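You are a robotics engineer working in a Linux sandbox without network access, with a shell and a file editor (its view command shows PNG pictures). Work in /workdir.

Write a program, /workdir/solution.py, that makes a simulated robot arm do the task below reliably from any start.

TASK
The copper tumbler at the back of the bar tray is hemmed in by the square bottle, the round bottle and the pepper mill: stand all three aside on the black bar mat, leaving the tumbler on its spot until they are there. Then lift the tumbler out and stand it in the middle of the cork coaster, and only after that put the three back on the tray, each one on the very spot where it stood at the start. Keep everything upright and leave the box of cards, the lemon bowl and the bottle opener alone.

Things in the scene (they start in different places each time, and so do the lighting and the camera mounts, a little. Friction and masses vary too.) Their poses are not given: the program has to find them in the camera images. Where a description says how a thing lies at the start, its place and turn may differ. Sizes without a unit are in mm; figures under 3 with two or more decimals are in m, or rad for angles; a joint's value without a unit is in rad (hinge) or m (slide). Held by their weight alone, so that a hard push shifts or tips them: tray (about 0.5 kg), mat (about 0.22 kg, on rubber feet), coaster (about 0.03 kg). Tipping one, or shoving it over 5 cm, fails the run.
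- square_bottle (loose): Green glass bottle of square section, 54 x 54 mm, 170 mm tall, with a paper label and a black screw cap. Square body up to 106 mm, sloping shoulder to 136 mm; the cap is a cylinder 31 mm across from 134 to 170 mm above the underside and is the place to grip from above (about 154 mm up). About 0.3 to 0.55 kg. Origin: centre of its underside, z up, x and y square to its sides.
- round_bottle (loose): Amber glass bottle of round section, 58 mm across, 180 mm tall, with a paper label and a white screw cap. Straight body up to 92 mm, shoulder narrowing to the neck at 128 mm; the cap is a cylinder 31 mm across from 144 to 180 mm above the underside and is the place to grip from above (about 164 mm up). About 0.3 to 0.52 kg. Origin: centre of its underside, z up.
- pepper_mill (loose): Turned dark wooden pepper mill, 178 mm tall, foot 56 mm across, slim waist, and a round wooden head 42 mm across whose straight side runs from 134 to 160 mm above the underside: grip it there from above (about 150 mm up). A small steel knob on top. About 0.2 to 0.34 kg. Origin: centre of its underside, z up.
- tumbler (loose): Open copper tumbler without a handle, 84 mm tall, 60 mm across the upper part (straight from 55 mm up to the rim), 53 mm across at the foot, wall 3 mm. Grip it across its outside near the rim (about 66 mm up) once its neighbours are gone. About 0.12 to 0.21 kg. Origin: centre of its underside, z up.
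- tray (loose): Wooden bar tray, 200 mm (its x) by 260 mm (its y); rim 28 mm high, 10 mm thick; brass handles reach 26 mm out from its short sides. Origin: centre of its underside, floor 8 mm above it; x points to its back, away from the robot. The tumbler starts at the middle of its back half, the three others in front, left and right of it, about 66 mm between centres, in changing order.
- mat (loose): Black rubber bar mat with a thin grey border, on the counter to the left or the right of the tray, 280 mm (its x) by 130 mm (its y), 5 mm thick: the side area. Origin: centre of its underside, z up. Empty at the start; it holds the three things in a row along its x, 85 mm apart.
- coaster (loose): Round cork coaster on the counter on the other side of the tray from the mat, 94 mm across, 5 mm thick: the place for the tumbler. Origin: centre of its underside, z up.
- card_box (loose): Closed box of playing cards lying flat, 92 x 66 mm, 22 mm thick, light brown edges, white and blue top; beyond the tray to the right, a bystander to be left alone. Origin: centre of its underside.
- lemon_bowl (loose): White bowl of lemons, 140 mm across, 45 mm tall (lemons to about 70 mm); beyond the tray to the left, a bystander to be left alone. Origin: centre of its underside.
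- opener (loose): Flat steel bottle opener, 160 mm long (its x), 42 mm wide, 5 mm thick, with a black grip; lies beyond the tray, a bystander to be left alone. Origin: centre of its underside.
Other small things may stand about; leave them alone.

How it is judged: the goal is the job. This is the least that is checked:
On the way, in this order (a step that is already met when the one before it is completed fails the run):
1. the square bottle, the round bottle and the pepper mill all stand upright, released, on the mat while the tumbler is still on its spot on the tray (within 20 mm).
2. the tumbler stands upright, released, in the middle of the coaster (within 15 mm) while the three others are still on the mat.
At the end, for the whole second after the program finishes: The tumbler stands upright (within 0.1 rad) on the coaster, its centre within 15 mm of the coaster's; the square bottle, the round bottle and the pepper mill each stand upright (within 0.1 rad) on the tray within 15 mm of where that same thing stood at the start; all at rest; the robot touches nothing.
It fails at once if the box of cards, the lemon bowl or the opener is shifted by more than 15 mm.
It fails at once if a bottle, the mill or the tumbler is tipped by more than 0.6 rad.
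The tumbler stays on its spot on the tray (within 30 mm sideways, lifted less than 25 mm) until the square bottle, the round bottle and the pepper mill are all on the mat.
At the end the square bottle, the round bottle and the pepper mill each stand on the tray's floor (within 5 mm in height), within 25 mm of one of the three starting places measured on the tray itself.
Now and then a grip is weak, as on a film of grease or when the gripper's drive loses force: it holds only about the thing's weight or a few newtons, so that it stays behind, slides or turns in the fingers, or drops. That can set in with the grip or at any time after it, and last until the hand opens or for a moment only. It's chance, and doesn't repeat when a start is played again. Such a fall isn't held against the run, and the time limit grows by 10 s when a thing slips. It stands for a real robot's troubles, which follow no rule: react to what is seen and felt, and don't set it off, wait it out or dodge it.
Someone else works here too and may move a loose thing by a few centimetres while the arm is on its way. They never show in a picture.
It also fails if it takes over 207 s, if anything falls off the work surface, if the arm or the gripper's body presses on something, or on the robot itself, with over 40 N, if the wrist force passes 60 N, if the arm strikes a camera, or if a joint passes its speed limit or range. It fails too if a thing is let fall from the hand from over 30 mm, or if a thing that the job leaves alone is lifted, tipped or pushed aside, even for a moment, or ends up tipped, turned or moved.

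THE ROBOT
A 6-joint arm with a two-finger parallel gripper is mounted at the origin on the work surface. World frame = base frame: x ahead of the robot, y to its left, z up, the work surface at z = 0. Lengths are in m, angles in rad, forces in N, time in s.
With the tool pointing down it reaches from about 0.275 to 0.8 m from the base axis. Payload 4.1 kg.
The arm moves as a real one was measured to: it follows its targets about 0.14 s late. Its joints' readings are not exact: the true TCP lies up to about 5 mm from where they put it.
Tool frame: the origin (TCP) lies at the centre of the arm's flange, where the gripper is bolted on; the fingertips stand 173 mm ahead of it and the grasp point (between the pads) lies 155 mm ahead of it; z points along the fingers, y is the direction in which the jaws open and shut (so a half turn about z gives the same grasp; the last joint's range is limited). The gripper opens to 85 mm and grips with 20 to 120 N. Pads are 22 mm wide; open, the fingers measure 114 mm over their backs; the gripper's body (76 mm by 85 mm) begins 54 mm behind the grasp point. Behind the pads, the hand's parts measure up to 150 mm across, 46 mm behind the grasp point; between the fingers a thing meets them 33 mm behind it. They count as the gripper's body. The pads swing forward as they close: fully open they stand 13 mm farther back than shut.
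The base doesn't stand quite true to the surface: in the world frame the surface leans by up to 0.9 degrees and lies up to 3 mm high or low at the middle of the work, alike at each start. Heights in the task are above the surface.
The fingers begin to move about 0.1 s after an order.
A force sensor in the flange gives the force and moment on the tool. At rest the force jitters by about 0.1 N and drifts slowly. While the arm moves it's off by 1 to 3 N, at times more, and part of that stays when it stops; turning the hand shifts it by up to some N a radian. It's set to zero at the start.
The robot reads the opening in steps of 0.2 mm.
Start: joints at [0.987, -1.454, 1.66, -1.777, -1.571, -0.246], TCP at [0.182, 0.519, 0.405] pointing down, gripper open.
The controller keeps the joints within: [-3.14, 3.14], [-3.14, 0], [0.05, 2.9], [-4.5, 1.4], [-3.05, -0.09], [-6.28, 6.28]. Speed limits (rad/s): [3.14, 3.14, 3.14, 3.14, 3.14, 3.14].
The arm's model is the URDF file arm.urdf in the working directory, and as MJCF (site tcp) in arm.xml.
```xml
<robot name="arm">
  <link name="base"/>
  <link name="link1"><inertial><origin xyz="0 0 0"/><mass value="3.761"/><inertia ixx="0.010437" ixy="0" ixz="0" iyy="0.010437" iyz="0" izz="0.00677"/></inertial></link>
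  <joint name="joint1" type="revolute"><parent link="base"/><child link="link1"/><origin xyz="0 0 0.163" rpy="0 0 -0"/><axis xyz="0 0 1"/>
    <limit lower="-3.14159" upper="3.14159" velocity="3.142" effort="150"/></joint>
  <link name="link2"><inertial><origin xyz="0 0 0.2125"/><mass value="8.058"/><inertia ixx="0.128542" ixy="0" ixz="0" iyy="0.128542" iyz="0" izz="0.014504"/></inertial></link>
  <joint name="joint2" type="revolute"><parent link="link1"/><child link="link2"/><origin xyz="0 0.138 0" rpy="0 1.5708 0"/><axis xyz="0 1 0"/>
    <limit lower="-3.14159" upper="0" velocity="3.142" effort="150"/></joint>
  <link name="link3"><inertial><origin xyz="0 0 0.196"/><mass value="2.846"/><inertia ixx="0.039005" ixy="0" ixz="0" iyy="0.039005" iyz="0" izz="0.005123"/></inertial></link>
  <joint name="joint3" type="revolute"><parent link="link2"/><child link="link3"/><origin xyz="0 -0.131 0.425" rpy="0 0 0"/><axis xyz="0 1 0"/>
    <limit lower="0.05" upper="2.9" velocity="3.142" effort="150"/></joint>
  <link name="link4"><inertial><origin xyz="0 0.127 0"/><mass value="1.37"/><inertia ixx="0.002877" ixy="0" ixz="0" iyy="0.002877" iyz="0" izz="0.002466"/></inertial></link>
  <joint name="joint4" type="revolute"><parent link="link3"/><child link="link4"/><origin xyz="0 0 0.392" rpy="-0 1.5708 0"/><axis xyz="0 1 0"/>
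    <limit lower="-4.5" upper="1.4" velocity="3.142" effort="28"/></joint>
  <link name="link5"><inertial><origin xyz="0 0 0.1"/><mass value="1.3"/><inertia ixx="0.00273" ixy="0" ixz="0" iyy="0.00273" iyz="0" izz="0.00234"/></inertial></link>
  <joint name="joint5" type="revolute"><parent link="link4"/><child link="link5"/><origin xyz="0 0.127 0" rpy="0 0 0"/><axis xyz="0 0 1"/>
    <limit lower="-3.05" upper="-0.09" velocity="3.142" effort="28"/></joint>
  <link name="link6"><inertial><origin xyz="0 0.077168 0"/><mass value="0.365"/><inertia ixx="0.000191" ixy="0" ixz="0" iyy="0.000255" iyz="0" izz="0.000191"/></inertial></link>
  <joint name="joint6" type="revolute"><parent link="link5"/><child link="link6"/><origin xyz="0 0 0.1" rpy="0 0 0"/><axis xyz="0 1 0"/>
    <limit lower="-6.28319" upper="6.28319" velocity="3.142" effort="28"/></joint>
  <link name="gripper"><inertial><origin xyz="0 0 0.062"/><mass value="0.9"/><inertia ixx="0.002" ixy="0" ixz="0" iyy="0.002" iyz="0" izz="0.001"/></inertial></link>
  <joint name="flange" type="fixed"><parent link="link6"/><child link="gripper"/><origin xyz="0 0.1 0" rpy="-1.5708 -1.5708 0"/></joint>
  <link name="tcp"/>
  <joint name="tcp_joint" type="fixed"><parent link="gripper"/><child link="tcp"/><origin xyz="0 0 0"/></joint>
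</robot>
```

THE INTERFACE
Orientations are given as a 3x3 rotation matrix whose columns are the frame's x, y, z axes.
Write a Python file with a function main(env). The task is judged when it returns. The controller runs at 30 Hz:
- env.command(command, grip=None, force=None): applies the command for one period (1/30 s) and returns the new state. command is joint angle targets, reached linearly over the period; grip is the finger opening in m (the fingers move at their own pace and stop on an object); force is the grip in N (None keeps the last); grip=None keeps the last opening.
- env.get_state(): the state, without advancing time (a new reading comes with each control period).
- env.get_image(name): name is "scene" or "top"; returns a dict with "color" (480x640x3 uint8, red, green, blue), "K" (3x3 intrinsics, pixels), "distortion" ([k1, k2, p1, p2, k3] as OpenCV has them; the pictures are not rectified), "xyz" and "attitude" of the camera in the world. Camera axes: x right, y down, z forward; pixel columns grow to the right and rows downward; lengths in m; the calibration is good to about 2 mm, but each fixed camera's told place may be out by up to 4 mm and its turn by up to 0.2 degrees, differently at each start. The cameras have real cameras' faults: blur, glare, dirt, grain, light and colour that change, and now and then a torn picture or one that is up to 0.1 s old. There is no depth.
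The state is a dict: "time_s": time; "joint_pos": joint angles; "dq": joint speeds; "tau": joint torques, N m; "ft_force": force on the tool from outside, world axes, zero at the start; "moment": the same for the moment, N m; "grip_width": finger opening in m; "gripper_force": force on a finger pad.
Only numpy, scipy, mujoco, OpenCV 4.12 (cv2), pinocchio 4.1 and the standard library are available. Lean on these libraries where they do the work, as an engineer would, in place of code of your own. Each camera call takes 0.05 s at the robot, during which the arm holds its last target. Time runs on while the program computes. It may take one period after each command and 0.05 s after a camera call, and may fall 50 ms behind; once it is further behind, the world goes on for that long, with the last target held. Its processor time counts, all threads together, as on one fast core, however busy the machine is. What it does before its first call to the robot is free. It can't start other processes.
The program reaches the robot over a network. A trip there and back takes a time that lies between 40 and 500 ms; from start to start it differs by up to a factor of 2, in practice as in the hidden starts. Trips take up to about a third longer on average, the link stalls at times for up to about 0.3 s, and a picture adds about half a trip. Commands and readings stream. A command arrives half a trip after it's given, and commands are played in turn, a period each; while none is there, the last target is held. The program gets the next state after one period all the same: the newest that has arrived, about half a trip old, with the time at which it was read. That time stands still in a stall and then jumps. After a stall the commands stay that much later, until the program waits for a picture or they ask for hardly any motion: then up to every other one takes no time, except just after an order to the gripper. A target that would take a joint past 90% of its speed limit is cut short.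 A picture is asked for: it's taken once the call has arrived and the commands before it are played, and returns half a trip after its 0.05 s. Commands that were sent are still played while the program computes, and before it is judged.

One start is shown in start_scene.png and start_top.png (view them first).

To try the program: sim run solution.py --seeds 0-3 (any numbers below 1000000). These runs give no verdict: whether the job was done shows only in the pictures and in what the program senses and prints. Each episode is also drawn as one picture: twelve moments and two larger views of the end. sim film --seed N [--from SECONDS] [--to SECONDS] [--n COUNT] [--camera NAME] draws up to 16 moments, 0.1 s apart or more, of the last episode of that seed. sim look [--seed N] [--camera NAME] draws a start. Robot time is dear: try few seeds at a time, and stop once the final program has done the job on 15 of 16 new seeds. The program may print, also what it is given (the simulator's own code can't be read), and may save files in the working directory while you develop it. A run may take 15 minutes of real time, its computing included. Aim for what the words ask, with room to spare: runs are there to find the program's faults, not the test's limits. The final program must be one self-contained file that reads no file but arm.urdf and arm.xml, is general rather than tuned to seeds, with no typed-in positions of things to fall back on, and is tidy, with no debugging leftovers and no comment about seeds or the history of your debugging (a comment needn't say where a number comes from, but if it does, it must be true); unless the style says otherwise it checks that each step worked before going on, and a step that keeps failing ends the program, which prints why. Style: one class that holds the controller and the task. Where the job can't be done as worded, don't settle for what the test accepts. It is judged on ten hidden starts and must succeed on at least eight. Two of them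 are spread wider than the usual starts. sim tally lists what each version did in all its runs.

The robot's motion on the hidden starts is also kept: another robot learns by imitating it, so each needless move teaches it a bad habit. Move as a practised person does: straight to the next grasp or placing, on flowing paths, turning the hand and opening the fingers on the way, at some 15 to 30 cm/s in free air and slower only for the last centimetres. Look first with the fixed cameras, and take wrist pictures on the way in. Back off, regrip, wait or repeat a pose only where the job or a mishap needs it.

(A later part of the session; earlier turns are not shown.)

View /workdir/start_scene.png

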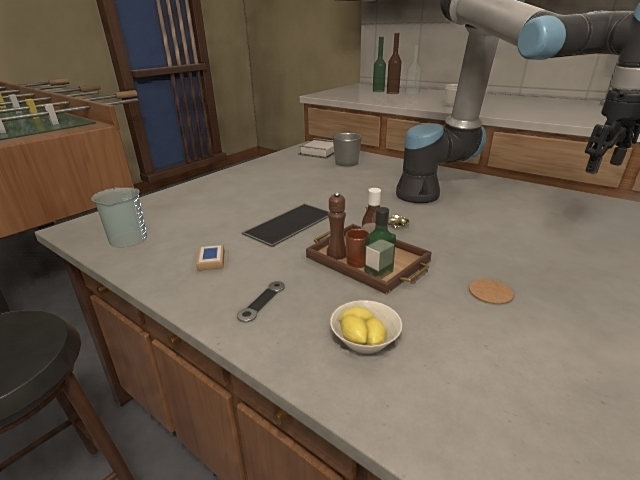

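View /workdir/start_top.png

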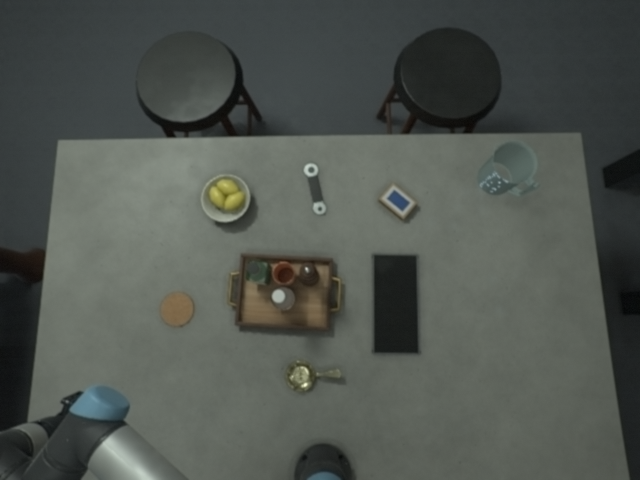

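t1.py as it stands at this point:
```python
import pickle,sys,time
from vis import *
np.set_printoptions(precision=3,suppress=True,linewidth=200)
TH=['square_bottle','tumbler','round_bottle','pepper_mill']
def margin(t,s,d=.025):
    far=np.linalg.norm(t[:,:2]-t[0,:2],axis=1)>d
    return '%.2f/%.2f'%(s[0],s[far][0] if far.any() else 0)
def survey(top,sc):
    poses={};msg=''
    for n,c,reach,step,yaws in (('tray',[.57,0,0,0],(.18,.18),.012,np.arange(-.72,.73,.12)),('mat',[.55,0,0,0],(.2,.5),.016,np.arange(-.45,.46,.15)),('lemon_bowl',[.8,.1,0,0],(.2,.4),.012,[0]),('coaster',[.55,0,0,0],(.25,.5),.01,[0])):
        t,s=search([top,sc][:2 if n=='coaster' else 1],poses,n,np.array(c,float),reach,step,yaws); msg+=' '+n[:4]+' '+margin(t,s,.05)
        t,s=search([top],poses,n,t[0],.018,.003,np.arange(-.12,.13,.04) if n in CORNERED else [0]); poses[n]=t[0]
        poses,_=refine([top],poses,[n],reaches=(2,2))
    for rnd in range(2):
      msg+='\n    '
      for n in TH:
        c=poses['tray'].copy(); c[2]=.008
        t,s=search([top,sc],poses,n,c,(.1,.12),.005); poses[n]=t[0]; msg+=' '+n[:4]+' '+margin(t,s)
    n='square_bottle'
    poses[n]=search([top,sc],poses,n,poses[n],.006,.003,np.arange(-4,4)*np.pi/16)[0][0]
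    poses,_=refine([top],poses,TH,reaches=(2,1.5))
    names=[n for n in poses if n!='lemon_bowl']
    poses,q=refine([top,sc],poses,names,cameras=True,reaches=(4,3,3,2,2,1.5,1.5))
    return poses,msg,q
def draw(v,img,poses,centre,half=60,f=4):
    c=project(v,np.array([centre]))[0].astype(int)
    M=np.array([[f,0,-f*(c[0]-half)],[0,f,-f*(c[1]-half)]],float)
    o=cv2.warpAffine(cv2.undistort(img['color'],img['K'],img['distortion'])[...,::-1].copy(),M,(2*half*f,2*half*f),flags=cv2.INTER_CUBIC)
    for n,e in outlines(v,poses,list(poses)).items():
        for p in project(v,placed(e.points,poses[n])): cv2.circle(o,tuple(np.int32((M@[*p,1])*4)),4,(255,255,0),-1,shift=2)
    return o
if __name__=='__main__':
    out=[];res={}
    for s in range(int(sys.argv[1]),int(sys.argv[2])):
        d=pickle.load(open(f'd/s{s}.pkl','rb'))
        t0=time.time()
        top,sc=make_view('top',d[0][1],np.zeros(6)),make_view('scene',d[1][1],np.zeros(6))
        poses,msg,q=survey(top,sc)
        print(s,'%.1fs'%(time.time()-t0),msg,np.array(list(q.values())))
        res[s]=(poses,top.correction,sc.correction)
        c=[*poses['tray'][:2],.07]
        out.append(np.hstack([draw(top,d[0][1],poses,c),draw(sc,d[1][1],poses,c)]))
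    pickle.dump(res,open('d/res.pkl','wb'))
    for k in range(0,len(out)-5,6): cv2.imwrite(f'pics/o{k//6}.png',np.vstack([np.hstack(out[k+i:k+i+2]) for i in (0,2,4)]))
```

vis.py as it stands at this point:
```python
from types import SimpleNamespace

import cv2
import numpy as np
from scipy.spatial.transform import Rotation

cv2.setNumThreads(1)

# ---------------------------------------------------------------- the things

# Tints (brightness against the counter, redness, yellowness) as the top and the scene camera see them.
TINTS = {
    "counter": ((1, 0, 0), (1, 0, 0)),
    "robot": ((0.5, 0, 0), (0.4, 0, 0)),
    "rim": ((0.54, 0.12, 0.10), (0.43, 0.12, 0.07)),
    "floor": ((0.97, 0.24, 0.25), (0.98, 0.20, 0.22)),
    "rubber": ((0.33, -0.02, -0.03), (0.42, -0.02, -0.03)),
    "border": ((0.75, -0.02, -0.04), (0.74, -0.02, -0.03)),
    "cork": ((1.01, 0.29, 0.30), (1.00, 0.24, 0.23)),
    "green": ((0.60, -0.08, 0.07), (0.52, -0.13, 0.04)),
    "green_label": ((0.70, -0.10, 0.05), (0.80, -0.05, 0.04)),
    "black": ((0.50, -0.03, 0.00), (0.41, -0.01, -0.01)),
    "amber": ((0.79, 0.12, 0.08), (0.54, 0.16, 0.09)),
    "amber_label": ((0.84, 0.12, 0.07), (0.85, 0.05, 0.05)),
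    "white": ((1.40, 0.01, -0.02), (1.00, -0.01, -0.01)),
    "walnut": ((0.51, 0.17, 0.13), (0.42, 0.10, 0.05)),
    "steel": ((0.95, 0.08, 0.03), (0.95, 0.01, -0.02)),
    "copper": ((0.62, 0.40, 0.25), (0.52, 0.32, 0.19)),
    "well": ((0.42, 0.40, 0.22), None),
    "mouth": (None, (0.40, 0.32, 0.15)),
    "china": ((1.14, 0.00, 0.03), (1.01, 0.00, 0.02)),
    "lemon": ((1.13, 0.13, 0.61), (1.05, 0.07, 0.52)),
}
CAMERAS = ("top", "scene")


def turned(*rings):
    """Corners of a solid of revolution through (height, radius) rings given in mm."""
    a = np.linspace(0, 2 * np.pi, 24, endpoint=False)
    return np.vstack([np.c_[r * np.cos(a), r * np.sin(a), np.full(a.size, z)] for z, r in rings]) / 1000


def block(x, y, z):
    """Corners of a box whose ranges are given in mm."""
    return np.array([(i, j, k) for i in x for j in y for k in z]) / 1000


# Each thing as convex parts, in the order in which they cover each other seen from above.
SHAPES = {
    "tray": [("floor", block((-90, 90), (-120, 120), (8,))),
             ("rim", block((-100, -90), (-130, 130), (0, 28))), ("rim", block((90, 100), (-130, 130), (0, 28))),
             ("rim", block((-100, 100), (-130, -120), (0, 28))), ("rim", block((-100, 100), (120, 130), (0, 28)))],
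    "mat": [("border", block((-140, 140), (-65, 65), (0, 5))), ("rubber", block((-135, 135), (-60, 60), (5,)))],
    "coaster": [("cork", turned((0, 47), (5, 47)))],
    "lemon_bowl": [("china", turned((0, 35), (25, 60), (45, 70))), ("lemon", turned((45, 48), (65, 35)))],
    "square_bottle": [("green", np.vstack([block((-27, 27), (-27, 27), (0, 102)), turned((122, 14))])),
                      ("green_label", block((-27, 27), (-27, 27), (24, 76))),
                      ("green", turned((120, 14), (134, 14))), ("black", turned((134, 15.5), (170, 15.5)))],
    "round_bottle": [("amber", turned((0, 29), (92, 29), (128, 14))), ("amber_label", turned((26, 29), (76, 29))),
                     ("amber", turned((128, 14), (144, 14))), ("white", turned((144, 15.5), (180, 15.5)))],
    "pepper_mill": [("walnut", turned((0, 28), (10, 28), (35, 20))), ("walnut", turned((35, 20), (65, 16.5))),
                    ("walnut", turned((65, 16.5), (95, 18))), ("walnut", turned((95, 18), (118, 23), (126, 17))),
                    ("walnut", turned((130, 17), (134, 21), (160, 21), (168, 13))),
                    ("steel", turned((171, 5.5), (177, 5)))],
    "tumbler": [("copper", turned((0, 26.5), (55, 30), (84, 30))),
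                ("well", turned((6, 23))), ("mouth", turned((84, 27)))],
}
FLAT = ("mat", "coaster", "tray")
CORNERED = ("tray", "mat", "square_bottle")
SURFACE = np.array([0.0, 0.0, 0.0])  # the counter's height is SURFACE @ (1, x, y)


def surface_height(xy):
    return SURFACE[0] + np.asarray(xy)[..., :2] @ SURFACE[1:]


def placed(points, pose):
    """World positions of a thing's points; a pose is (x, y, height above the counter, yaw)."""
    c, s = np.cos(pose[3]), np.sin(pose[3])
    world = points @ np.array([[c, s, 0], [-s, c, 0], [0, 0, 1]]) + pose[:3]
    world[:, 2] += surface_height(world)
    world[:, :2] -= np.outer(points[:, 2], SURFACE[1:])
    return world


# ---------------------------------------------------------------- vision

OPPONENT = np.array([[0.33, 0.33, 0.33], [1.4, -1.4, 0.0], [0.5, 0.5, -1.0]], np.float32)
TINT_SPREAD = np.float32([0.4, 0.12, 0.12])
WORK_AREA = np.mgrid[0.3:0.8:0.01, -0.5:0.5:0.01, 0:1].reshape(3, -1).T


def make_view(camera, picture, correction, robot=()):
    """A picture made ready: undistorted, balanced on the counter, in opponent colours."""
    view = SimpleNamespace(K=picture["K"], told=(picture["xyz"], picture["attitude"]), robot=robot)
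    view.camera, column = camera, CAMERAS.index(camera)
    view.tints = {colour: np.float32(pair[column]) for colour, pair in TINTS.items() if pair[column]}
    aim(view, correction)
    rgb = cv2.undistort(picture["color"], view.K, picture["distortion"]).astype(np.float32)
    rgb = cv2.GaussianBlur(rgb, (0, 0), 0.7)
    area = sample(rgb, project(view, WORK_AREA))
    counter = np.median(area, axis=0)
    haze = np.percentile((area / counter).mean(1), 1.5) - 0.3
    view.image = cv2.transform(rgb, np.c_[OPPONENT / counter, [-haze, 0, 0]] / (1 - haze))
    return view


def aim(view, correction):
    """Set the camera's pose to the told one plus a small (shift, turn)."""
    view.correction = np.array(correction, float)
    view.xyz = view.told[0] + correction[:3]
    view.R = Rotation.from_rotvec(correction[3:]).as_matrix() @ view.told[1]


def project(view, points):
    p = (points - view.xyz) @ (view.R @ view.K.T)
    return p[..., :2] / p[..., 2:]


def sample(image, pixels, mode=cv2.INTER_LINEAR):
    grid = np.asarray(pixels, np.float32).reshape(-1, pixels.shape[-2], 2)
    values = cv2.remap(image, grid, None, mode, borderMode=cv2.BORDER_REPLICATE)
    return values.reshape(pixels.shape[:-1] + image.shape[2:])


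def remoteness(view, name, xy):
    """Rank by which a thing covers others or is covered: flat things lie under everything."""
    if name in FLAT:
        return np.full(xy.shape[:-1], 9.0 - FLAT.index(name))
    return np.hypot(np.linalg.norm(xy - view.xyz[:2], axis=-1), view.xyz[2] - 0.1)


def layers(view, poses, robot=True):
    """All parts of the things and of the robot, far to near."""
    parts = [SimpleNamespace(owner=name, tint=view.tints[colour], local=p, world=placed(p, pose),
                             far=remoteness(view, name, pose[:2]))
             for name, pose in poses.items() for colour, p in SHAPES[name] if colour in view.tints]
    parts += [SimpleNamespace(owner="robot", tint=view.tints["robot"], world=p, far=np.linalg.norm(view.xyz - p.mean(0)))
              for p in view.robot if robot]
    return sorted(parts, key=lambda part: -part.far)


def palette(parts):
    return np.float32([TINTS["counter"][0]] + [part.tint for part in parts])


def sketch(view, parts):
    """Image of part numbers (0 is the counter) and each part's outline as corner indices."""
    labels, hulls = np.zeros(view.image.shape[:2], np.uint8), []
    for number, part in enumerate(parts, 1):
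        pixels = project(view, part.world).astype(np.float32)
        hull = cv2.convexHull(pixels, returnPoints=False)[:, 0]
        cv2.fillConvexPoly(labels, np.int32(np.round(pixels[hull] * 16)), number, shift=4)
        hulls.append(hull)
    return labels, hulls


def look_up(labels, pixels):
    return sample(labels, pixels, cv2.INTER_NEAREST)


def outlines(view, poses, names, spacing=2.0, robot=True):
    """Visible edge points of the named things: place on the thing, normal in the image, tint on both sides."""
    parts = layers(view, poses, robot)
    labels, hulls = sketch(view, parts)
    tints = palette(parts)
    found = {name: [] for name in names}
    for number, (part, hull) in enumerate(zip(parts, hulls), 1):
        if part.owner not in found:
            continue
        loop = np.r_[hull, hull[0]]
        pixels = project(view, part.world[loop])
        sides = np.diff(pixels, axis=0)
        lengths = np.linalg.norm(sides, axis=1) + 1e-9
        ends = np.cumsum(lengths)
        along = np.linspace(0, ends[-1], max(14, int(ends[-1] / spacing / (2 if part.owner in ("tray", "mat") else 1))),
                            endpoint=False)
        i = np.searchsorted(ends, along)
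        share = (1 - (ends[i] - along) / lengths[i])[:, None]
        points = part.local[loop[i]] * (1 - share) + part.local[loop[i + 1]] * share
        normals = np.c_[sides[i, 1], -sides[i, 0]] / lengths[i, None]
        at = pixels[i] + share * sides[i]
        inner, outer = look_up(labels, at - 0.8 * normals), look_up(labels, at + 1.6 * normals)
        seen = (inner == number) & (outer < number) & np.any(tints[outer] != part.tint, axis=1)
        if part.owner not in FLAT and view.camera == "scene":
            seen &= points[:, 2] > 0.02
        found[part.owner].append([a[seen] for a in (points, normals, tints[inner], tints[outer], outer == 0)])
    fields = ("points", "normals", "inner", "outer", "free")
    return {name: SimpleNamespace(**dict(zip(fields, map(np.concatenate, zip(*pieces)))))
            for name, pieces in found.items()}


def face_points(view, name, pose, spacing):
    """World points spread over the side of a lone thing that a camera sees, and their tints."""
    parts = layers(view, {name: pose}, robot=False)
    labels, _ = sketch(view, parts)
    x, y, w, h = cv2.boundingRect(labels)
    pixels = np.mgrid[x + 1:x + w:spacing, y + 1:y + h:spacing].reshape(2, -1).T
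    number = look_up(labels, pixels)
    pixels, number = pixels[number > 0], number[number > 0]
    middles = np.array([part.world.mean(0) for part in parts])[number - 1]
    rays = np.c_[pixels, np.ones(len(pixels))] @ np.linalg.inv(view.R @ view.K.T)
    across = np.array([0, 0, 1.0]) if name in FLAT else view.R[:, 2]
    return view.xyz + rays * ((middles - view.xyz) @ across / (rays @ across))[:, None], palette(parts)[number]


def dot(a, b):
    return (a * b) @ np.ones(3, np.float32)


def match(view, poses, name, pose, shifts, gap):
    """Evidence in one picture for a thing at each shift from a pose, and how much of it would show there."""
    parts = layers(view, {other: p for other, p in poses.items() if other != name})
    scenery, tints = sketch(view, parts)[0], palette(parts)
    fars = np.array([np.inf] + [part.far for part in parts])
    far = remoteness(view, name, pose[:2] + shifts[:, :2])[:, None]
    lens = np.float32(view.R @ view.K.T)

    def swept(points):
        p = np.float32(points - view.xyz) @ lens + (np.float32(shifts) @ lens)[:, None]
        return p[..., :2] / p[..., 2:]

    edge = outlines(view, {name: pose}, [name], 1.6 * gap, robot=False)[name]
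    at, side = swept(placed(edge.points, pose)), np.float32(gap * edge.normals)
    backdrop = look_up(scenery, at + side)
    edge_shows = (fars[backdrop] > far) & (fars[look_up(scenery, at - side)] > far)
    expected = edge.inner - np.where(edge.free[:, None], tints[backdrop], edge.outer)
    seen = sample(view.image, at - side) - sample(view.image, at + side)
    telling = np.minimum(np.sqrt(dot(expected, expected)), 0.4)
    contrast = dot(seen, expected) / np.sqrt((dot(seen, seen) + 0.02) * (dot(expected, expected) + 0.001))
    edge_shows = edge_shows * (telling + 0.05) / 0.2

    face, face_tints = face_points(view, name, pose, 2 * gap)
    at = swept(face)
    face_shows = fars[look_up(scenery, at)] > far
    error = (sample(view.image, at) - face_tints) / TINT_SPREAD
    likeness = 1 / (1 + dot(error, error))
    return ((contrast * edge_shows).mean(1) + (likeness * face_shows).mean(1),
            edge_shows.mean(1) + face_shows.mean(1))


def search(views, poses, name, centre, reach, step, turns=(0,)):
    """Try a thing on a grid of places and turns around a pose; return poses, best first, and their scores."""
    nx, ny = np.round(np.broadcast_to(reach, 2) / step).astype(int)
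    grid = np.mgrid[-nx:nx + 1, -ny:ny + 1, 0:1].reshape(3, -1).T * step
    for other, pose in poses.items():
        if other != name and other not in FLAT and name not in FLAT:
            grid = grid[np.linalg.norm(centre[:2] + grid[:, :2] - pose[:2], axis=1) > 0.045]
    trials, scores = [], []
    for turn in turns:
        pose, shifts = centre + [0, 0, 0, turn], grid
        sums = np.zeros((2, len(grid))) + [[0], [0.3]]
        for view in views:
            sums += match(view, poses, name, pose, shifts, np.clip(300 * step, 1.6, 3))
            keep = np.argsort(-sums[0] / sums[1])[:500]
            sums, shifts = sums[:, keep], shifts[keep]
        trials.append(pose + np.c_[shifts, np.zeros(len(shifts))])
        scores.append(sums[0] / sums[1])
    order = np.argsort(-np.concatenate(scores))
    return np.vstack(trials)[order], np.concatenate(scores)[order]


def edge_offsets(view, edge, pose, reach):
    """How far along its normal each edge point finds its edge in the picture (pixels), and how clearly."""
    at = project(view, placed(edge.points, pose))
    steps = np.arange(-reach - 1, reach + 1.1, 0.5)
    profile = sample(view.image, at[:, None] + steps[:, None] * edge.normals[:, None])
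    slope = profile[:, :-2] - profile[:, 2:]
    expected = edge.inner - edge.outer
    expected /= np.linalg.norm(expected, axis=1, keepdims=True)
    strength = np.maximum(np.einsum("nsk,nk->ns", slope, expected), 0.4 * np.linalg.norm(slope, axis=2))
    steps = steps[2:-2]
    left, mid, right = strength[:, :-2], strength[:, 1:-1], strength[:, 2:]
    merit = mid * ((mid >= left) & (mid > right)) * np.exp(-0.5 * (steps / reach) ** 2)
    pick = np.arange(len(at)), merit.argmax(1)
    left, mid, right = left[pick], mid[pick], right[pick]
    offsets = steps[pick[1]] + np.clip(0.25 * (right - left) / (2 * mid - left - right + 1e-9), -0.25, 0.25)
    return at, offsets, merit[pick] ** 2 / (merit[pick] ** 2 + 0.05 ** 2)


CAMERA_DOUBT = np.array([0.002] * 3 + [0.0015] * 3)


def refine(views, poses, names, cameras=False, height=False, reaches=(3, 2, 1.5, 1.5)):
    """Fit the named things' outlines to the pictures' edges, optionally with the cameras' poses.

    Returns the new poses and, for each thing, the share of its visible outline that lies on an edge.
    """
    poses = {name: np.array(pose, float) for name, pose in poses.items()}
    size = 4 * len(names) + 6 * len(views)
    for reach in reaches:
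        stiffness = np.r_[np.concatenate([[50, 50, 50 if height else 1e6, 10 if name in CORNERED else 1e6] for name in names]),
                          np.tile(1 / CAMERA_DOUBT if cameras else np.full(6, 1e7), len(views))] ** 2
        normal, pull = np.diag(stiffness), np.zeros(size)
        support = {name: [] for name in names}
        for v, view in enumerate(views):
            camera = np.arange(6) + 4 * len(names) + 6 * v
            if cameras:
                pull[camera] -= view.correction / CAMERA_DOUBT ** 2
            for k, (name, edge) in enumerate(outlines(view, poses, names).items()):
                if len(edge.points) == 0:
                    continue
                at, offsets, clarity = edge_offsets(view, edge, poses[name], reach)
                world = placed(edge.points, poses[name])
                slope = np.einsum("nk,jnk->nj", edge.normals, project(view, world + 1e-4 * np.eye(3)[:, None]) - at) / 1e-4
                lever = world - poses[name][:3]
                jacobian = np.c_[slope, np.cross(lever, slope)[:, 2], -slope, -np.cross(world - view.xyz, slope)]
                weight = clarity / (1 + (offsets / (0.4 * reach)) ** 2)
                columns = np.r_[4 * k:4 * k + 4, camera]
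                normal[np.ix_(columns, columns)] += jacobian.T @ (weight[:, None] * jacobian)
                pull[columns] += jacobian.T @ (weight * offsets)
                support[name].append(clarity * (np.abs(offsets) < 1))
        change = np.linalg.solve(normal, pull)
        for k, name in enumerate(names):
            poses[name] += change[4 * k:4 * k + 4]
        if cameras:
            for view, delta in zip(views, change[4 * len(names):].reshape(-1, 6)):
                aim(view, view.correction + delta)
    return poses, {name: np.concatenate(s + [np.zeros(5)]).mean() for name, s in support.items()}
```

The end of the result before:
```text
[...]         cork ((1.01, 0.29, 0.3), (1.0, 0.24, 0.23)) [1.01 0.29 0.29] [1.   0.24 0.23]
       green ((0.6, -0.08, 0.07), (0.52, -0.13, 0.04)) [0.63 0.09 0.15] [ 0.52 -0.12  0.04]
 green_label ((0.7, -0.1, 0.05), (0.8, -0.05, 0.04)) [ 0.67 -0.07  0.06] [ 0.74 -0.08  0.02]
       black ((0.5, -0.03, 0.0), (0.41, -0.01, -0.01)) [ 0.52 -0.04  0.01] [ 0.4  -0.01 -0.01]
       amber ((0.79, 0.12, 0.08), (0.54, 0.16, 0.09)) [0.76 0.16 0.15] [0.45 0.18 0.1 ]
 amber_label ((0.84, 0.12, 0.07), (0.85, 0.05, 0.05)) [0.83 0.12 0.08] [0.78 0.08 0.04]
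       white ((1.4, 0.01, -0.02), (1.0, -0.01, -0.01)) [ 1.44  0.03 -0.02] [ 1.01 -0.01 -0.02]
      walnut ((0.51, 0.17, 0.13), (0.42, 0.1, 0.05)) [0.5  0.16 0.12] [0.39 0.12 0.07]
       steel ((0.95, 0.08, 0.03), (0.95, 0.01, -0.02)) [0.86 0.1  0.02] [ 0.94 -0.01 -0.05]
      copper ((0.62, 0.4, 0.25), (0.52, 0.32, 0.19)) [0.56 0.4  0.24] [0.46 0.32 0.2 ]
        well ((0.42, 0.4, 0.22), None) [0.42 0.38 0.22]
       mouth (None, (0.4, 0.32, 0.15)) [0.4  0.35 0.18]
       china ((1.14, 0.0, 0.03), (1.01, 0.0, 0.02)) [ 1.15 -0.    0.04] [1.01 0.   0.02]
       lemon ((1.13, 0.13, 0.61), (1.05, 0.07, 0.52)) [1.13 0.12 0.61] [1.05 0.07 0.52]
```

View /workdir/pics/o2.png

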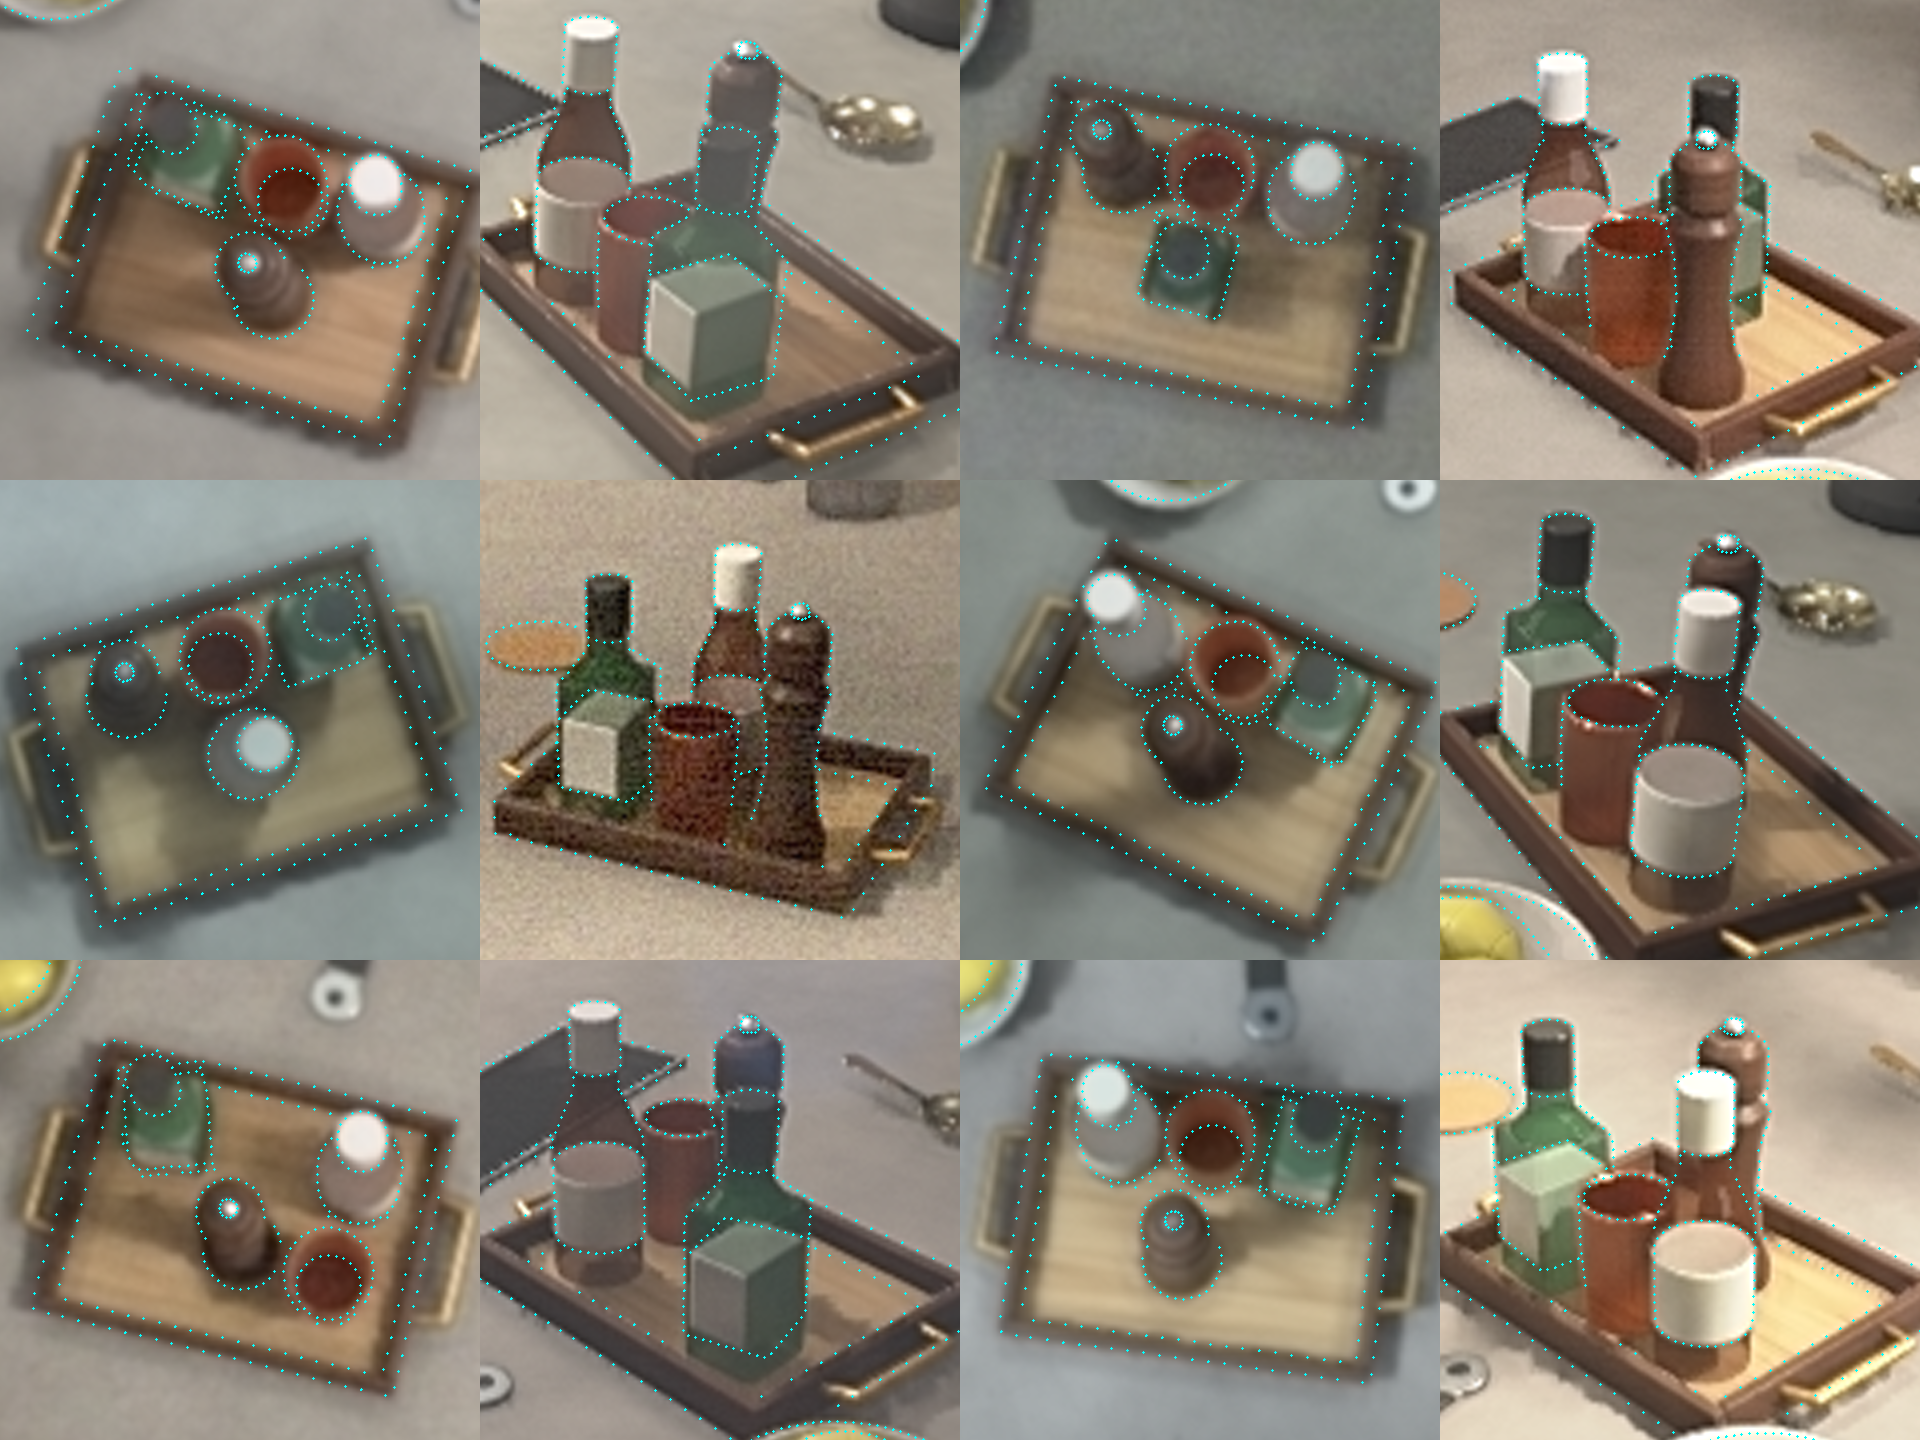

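```bash
cd /workdir; python - <<'E'
t=open('t1.py').read()
t=t.replace("    n='square_bottle'\n","""    n='tray'
    poses[n]=search([top,sc],poses,n,poses[n],.018,.003,np.arange(-.06,.07,.03))[0][0]
    n='square_bottle'
""")
open('t1.py','w').write(t)
s=open('vis.py').read()
s=s.replace('"green": ((0.60, -0.08, 0.07)','"green": ((0.60, 0.00, 0.10)').replace("(0.54, 0.16, 0.09)),","(0.47, 0.18, 0.10)),").replace("(0.85, 0.05, 0.05)","(0.80, 0.07, 0.04)").replace("turned((6, 23))","turned((14, 23))").replace("(0.42, 0.10, 0.05)","(0.39, 0.12, 0.07)")
open('vis.py','w').write(s)
E
cat > t4.py <<'E'
import pickle
from vis import *
np.set_printoptions(precision=1,suppress=True,linewidth=200)
res=pickle.load(open('d/res.pkl','rb'));rows={}
for s,(poses,*cs) in res.items():
    d=pickle.load(open(f'd/s{s}.pkl','rb'))
    vs=[make_view(CAMERAS[i],d[i][1],np.zeros(6)) for i in (0,1)]
    names=[n for n in poses if n!='lemon_bowl']
    p,q=refine(vs,poses,names,height=True,reaches=(3,3,3,2,2,1.5,1.5))
    for n in names: rows.setdefault(n,[]).append([*p[n][:2],p[n][2]-poses[n][2]])
    print(s,np.array([p[n][2]-poses[n][2] for n in names])*1e3,cs[0]*1e3,cs[1]*1e3,np.array([q[n] for n in names])*10, 'sq yaw',(poses['square_bottle'][3]-poses['tray'][3])*57)
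for n,r in rows.items(): print(n,np.mean(r,0)*1e3,np.std(r,0)*1e3)
A=np.vstack([rows[n] for n in ('mat','coaster','tray','round_bottle','pepper_mill','square_bottle')])
print(np.linalg.lstsq(np.c_[np.ones(len(A)),A[:,0]-.55,A[:,1]],A[:,2])[0]*1e3)
for s,(p,*_) in res.items():
    c,sn=np.cos(p['tray'][3]),np.sin(p['tray'][3]);R=np.array([[c,sn],[-sn,c]])
    print(s,p['tray'][[0,1,3]]*1e3,p['mat'][[0,1,3]]*1e3,p['coaster'][:2]*1e3,*[R@(p[n][:2]-p['tray'][:2])*1e3 for n in ('tumbler','square_bottle','round_bottle','pepper_mill')])
E
OMP_NUM_THREADS=1 python t1.py 0 20 >/dev/null; python t4.py
```

```text
0 [8.1 4.9 9.5 6.9 5.4 7.9 6.9] [-2.9 -1.  -0.2 -0.3  1.8  0.2] [ 2.8  1.  -2.8 -0.2 -1.1  0.3] [4.7 5.1 5.3 4.9 3.6 6.2 5.7] sq yaw -7.364976158902585
1 [ 0.5  0.9 -0.1  0.1  0.1  0.5  3. ] [ 0.1 -3.4  0.  -1.9 -0.1 -0.5] [-0.1  3.4  0.1 -0.6  1.6 -1.3] [4.6 4.6 4.9 5.  4.3 5.3 5.2] sq yaw 4.453227438497857
2 [ 2.8 -6.1  4.7  0.2  0.6 -0.3  1.2] [-2.9 -0.1 -1.6  0.   2.6  0.9] [ 2.9  0.1  1.2 -2.4  0.7  0. ] [5.  5.2 5.9 3.6 3.5 5.1 4.5] sq yaw -8.650971392473688
3 [ 0.4 -0.2  1.5 -0.1  3.9  0.9  3.6] [-0.9  0.  -0.6  0.2  0.9  0.2] [ 0.9 -0.  -0.2 -0.3  0.3  0.2] [5.3 5.8 6.4 4.3 4.9 5.3 6.2] sq yaw -13.960745036351163
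4 [2.6 7.  7.9 3.9 8.1 7.2 2.2] [-1.  -1.1  1.4 -0.4  0.9  0.6] [ 1.   1.1 -2.7  0.7 -1.2 -0.9] [4.  5.3 5.1 4.2 5.8 7.2 6.5] sq yaw -14.133712871767091
5 [4.5 5.3 2.6 3.1 5.3 6.7 7.1] [-0.9 -1.6  1.  -0.2  0.8  0. ] [ 0.9  1.6 -2.7  0.9  0.4 -0.5] [6.1 5.8 6.4 4.3 4.6 6.  5.4] sq yaw 3.046543831863978
6 [ 0.9  1.  -2.9  0.8  1.6  1.8  2.3] [ 0.1 -1.  -0.2 -0.1  0.5  0.2] [-0.1  1.  -1.  -0.7  0.7 -0.7] [5.8 5.9 5.5 4.6 4.8 6.1 6.4] sq yaw 0.7708541458206384
7 [ 2.8 -0.2  4.   2.4  3.6  3.6 -0.1] [-2.   0.5  0.2  0.8  1.4 -0.2] [ 2.  -0.5 -1.4  0.5 -0.4  1.2] [4.2 5.2 4.1 4.3 4.2 5.2 4. ] sq yaw -6.723819055966873
8 [ 0.4 -1.6 -5.9  0.9  0.6  0.5 -0.1] [-0.8 -0.3  1.   0.1  0.6 -0.6] [0.7 0.3 0.2 0.  1.3 0.7] [5.2 4.8 5.7 6.5 5.1 6.3 6.8] sq yaw 7.295901747576357
9 [ 6.1  0.6 -0.3  0.7  3.2  3.6  3.2] [-2.6 -0.3 -0.7  0.   2.1  0.1] [ 2.6  0.3 -0.6 -0.5  0.1  0.6] [5.4 4.4 5.5 4.1 3.7 6.2 5.8] sq yaw -1.533780212104479
10 [ 1.1 -1.  -3.6 -2.4  0.4 -0.3 -0.1] [-1.1  0.3  0.7  0.3  1.1  0.5] [ 1.1 -0.3 -0.2 -1.3  0.8  0. ] [5.5 4.6 6.4 3.7 5.3 6.  7.3] sq yaw 3.157144935799714
11 [-2.7  1.1 -0.9 -0.1  2.3  3.   2.1] [ 0.  -1.  -0.6 -0.7  0.2  0.1] [-0.   1.  -0.7 -0.5  0.6 -0.6] [3.7 5.8 5.4 5.6 5.2 5.9 5.9] sq yaw 4.161902869727665
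12 [-0.7  0.3  0.3 -0.5  3.1  1.3  0.3] [-1.1 -0.8  0.7 -0.9  0.4 -0.1] [1.1 0.8 0.4 0.1 1.2 0. ] [4.9 6.2 6.7 3.  3.9 6.5 6.5] sq yaw -5.3751083477057655
13 [ 2.5 -0.1  4.3  3.8  4.6  3.5  5.6] [-3.  -1.  -1.7 -0.4  2.2 -0.3] [ 3.   1.  -0.6 -0.4  0.5  0.8] [5.2 5.3 6.3 4.9 3.5 5.7 5.6] sq yaw -4.274723503144545
14 [-1.8 -1.6 -8.3 -2.8 -0.6 -2.9 -0.7] [-0.3 -0.8 -0.1 -0.6  0.2  0.1] [ 0.3  0.8  0.9 -1.2  1.3 -0.4] [4.4 6.  6.  5.1 4.6 6.3 5.1] sq yaw 8.311638366412536
15 [-0.4  1.4 -3.9 -1.7  2.5  1.5  0.4] [-1.4 -1.1 -0.7 -0.9  0.8  0.1] [ 1.5  1.1  0.5 -1.5  1.8 -0.2] [5.7 5.  6.7 5.8 4.6 5.8 6.5] sq yaw -7.793327001471309
16 [ -7.  -10.2  -6.8  -5.3  -5.7  -5.7  -5.8] [ 0.6  0.6 -0.2  0.7 -0.3  0.1] [-0.6 -0.6  2.6 -1.7  2.1  0. ] [6.4 5.6 4.7 4.1 5.  5.6 6.5] sq yaw 11.416874013446474
17 [-4.  -1.2 -4.2 -0.8 -2.1  0.5  1.1] [ 0.6 -2.4  0.5 -0.9 -0.  -0.7] [-0.6  2.4  0.4 -0.4  1.7 -0.7] [5.6 5.  5.1 5.  3.9 5.4 4.1] sq yaw -9.19648167491024
18 [-4.7 -3.  -8.6 -5.5 -2.2 -2.  -4. ] [-0.8 -0.6  0.9 -0.2  0.8  0.2] [ 0.8  0.6  1.7 -2.3  1.8 -0.2] [5.4 5.2 5.9 6.  4.1 6.3 7. ] sq yaw -8.666978066225022
19 [7.8 5.4 2.9 3.1 4.8 5.3 6.4] [-2.2 -0.8 -0.3 -0.3  1.6  0.5] [ 2.2  0.8 -1.6 -0.9 -0.9 -0.1] [4.8 5.1 6.1 5.5 3.8 6.1 5.9] sq yaw -8.077420544584282
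tray [553.7  26.1   1. ] [60.7 70.9  3.8]
mat [469.6  55.8   0.1] [ 65.  293.7   3.8]
coaster [457.5  -8.8  -0.4] [ 74.6 338.9   5. ]
square_bottle [573.9  17.8   0.3] [ 74.1 103.7   3. ]
tumbler [587.2  20.9   2. ] [64.9 74.   3.1]
round_bottle [574.8  19.1   1.8] [67.2 75.2  3.3]
pepper_mill [567.2  33.3   1.7] [67.7 79.2  3.2]
[0.8 7.2 5.5]
0 [ 482.4  -27.1 -438.8] [ 387.7 -304.9   48.8] [409.3 315.2] [41.9 -4.6] [-21.9   1.3] [42.9 64.8] [ 43.4 -64.7]
1 [469.9 103.1 405.2] [ 385.3 -251.4  -29.4] [365.9 385.1] [44.8 -0.2] [-20.7   0.6] [42.1 66.1] [ 43.6 -66.6]
2 [ 632.3   67.  -368.6] [ 545.5 -224.6 -112.5] [571.  400.9] [44.6  1.2] [45.4 67.7] [ 45.5 -67.5] [-32.7   3.8]
3 [608.5 -44.   76. ] [ 572.5 -353.1  -86.6] [521.2 282. ] [45.7  1.2] [ 44.8 -67.1] [-20.3  -0.8] [45.6 67.4]
4 [ 481.5  103.4 -351.2] [ 386.1 -207.6  -82.2] [365.6 406.6] [43.7 -1.1] [43.  57.8] [  9.4 -76.3] [-36.1  -3.9]
5 [ 555.3  120.8 -195. ] [ 408.3  410.9 -109.8] [ 406.8 -187.9] [45.1 -1.3] [-23.1   1.1] [ 44.3 -68.7] [41.3 75. ]
6 [ 626.3  -25.7 -112.8] [573.2 300.8 -40.5] [ 550.2 -340.6] [44.6  1.1] [42.1 68.4] [ 43.2 -69.8] [-25.2  -2.5]
7 [ 531.9   33.8 -243.7] [ 461.2 -301.    73.9] [419.9 335.8] [42.8 -3. ] [-21.7   0.4] [ 44.2 -67.8] [41.3 60.9]
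8 [530.2  30.3 259.8] [485.8 306.5 -31.4] [ 422.8 -313.6] [44.9 -1.5] [-20.6  -1.7] [43.6 64. ] [ 43.  -70.3]
9 [607.3 -68.3 250.3] [510.1 273.2  97.4] [ 454.1 -366.9] [45.6  1.7] [-20.5   3.6] [45.6 66.7] [ 37.5 -74.5]
10 [ 529.6   80.1 -243.5] [471.8 403.1  82.9] [ 474.8 -239. ] [-41.6  55.4] [43.3 65.6] [-33.1 -36.6] [ 42.5 -76.8]
11 [ 651.7   -8.5 -428.6] [555.5 316.  -85.7] [ 622.1 -318.7] [38.1 -8.6] [ 40.7 -73. ] [23.  65.2] [-27.9  -7.5]
12 [ 550.7  126.7 -290. ] [ 513.2 -198.9  -98.2] [470.6 400. ] [44.1 -0.3] [46.9 67.9] [ 45.4 -69.6] [-25.4 -10.1]
13 [ 529.6   29.4 -213.8] [ 448.4 -282.1 -125. ] [382.6 337.2] [45.9  2.3] [-19.4   3.7] [ 45.2 -68.1] [42.5 67.8]
14 [469.9 -71.3 325.2] [369.4 249.1  49.5] [ 357.3 -371.7] [46.4 -2.7] [ 43.  -68.9] [-21.5  -1.9] [45.  66.4]
15 [ 550.3  134.5 -411.3] [453.  412.7 -37.6] [ 445.8 -177.5] [43.3 -4.7] [ 46.9 -66.5] [35.2 66. ] [-20.5  -1.8]
16 [ 564.8   58.9 -135.1] [ 435.8 -236.9   80. ] [482.  355.5] [-36.5 -68.9] [43.3 64.7] [ 37.9 -72.7] [-24.4  -2.5]
17 [ 593.3   31.6 -116.7] [455.7 360.8  25.7] [ 498.  -275.7] [44.3  1. ] [ 45.6 -67.4] [42.2 62.9] [-31.6  11.5]
18 [ 441.9  -99.8 -377.3] [397.8 200.3  14.1] [ 359.9 -434.5] [44.5  0.6] [ 41.7 -66.7] [42.4 63.2] [-31.7  26.8]
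19 [ 631.5  -55.7 -391.6] [532.6 234.5  13.3] [ 535.5 -378.3] [42.5 -7.5] [ 45.  -69.8] [-32.6  12. ] [43.7 61.1]
```

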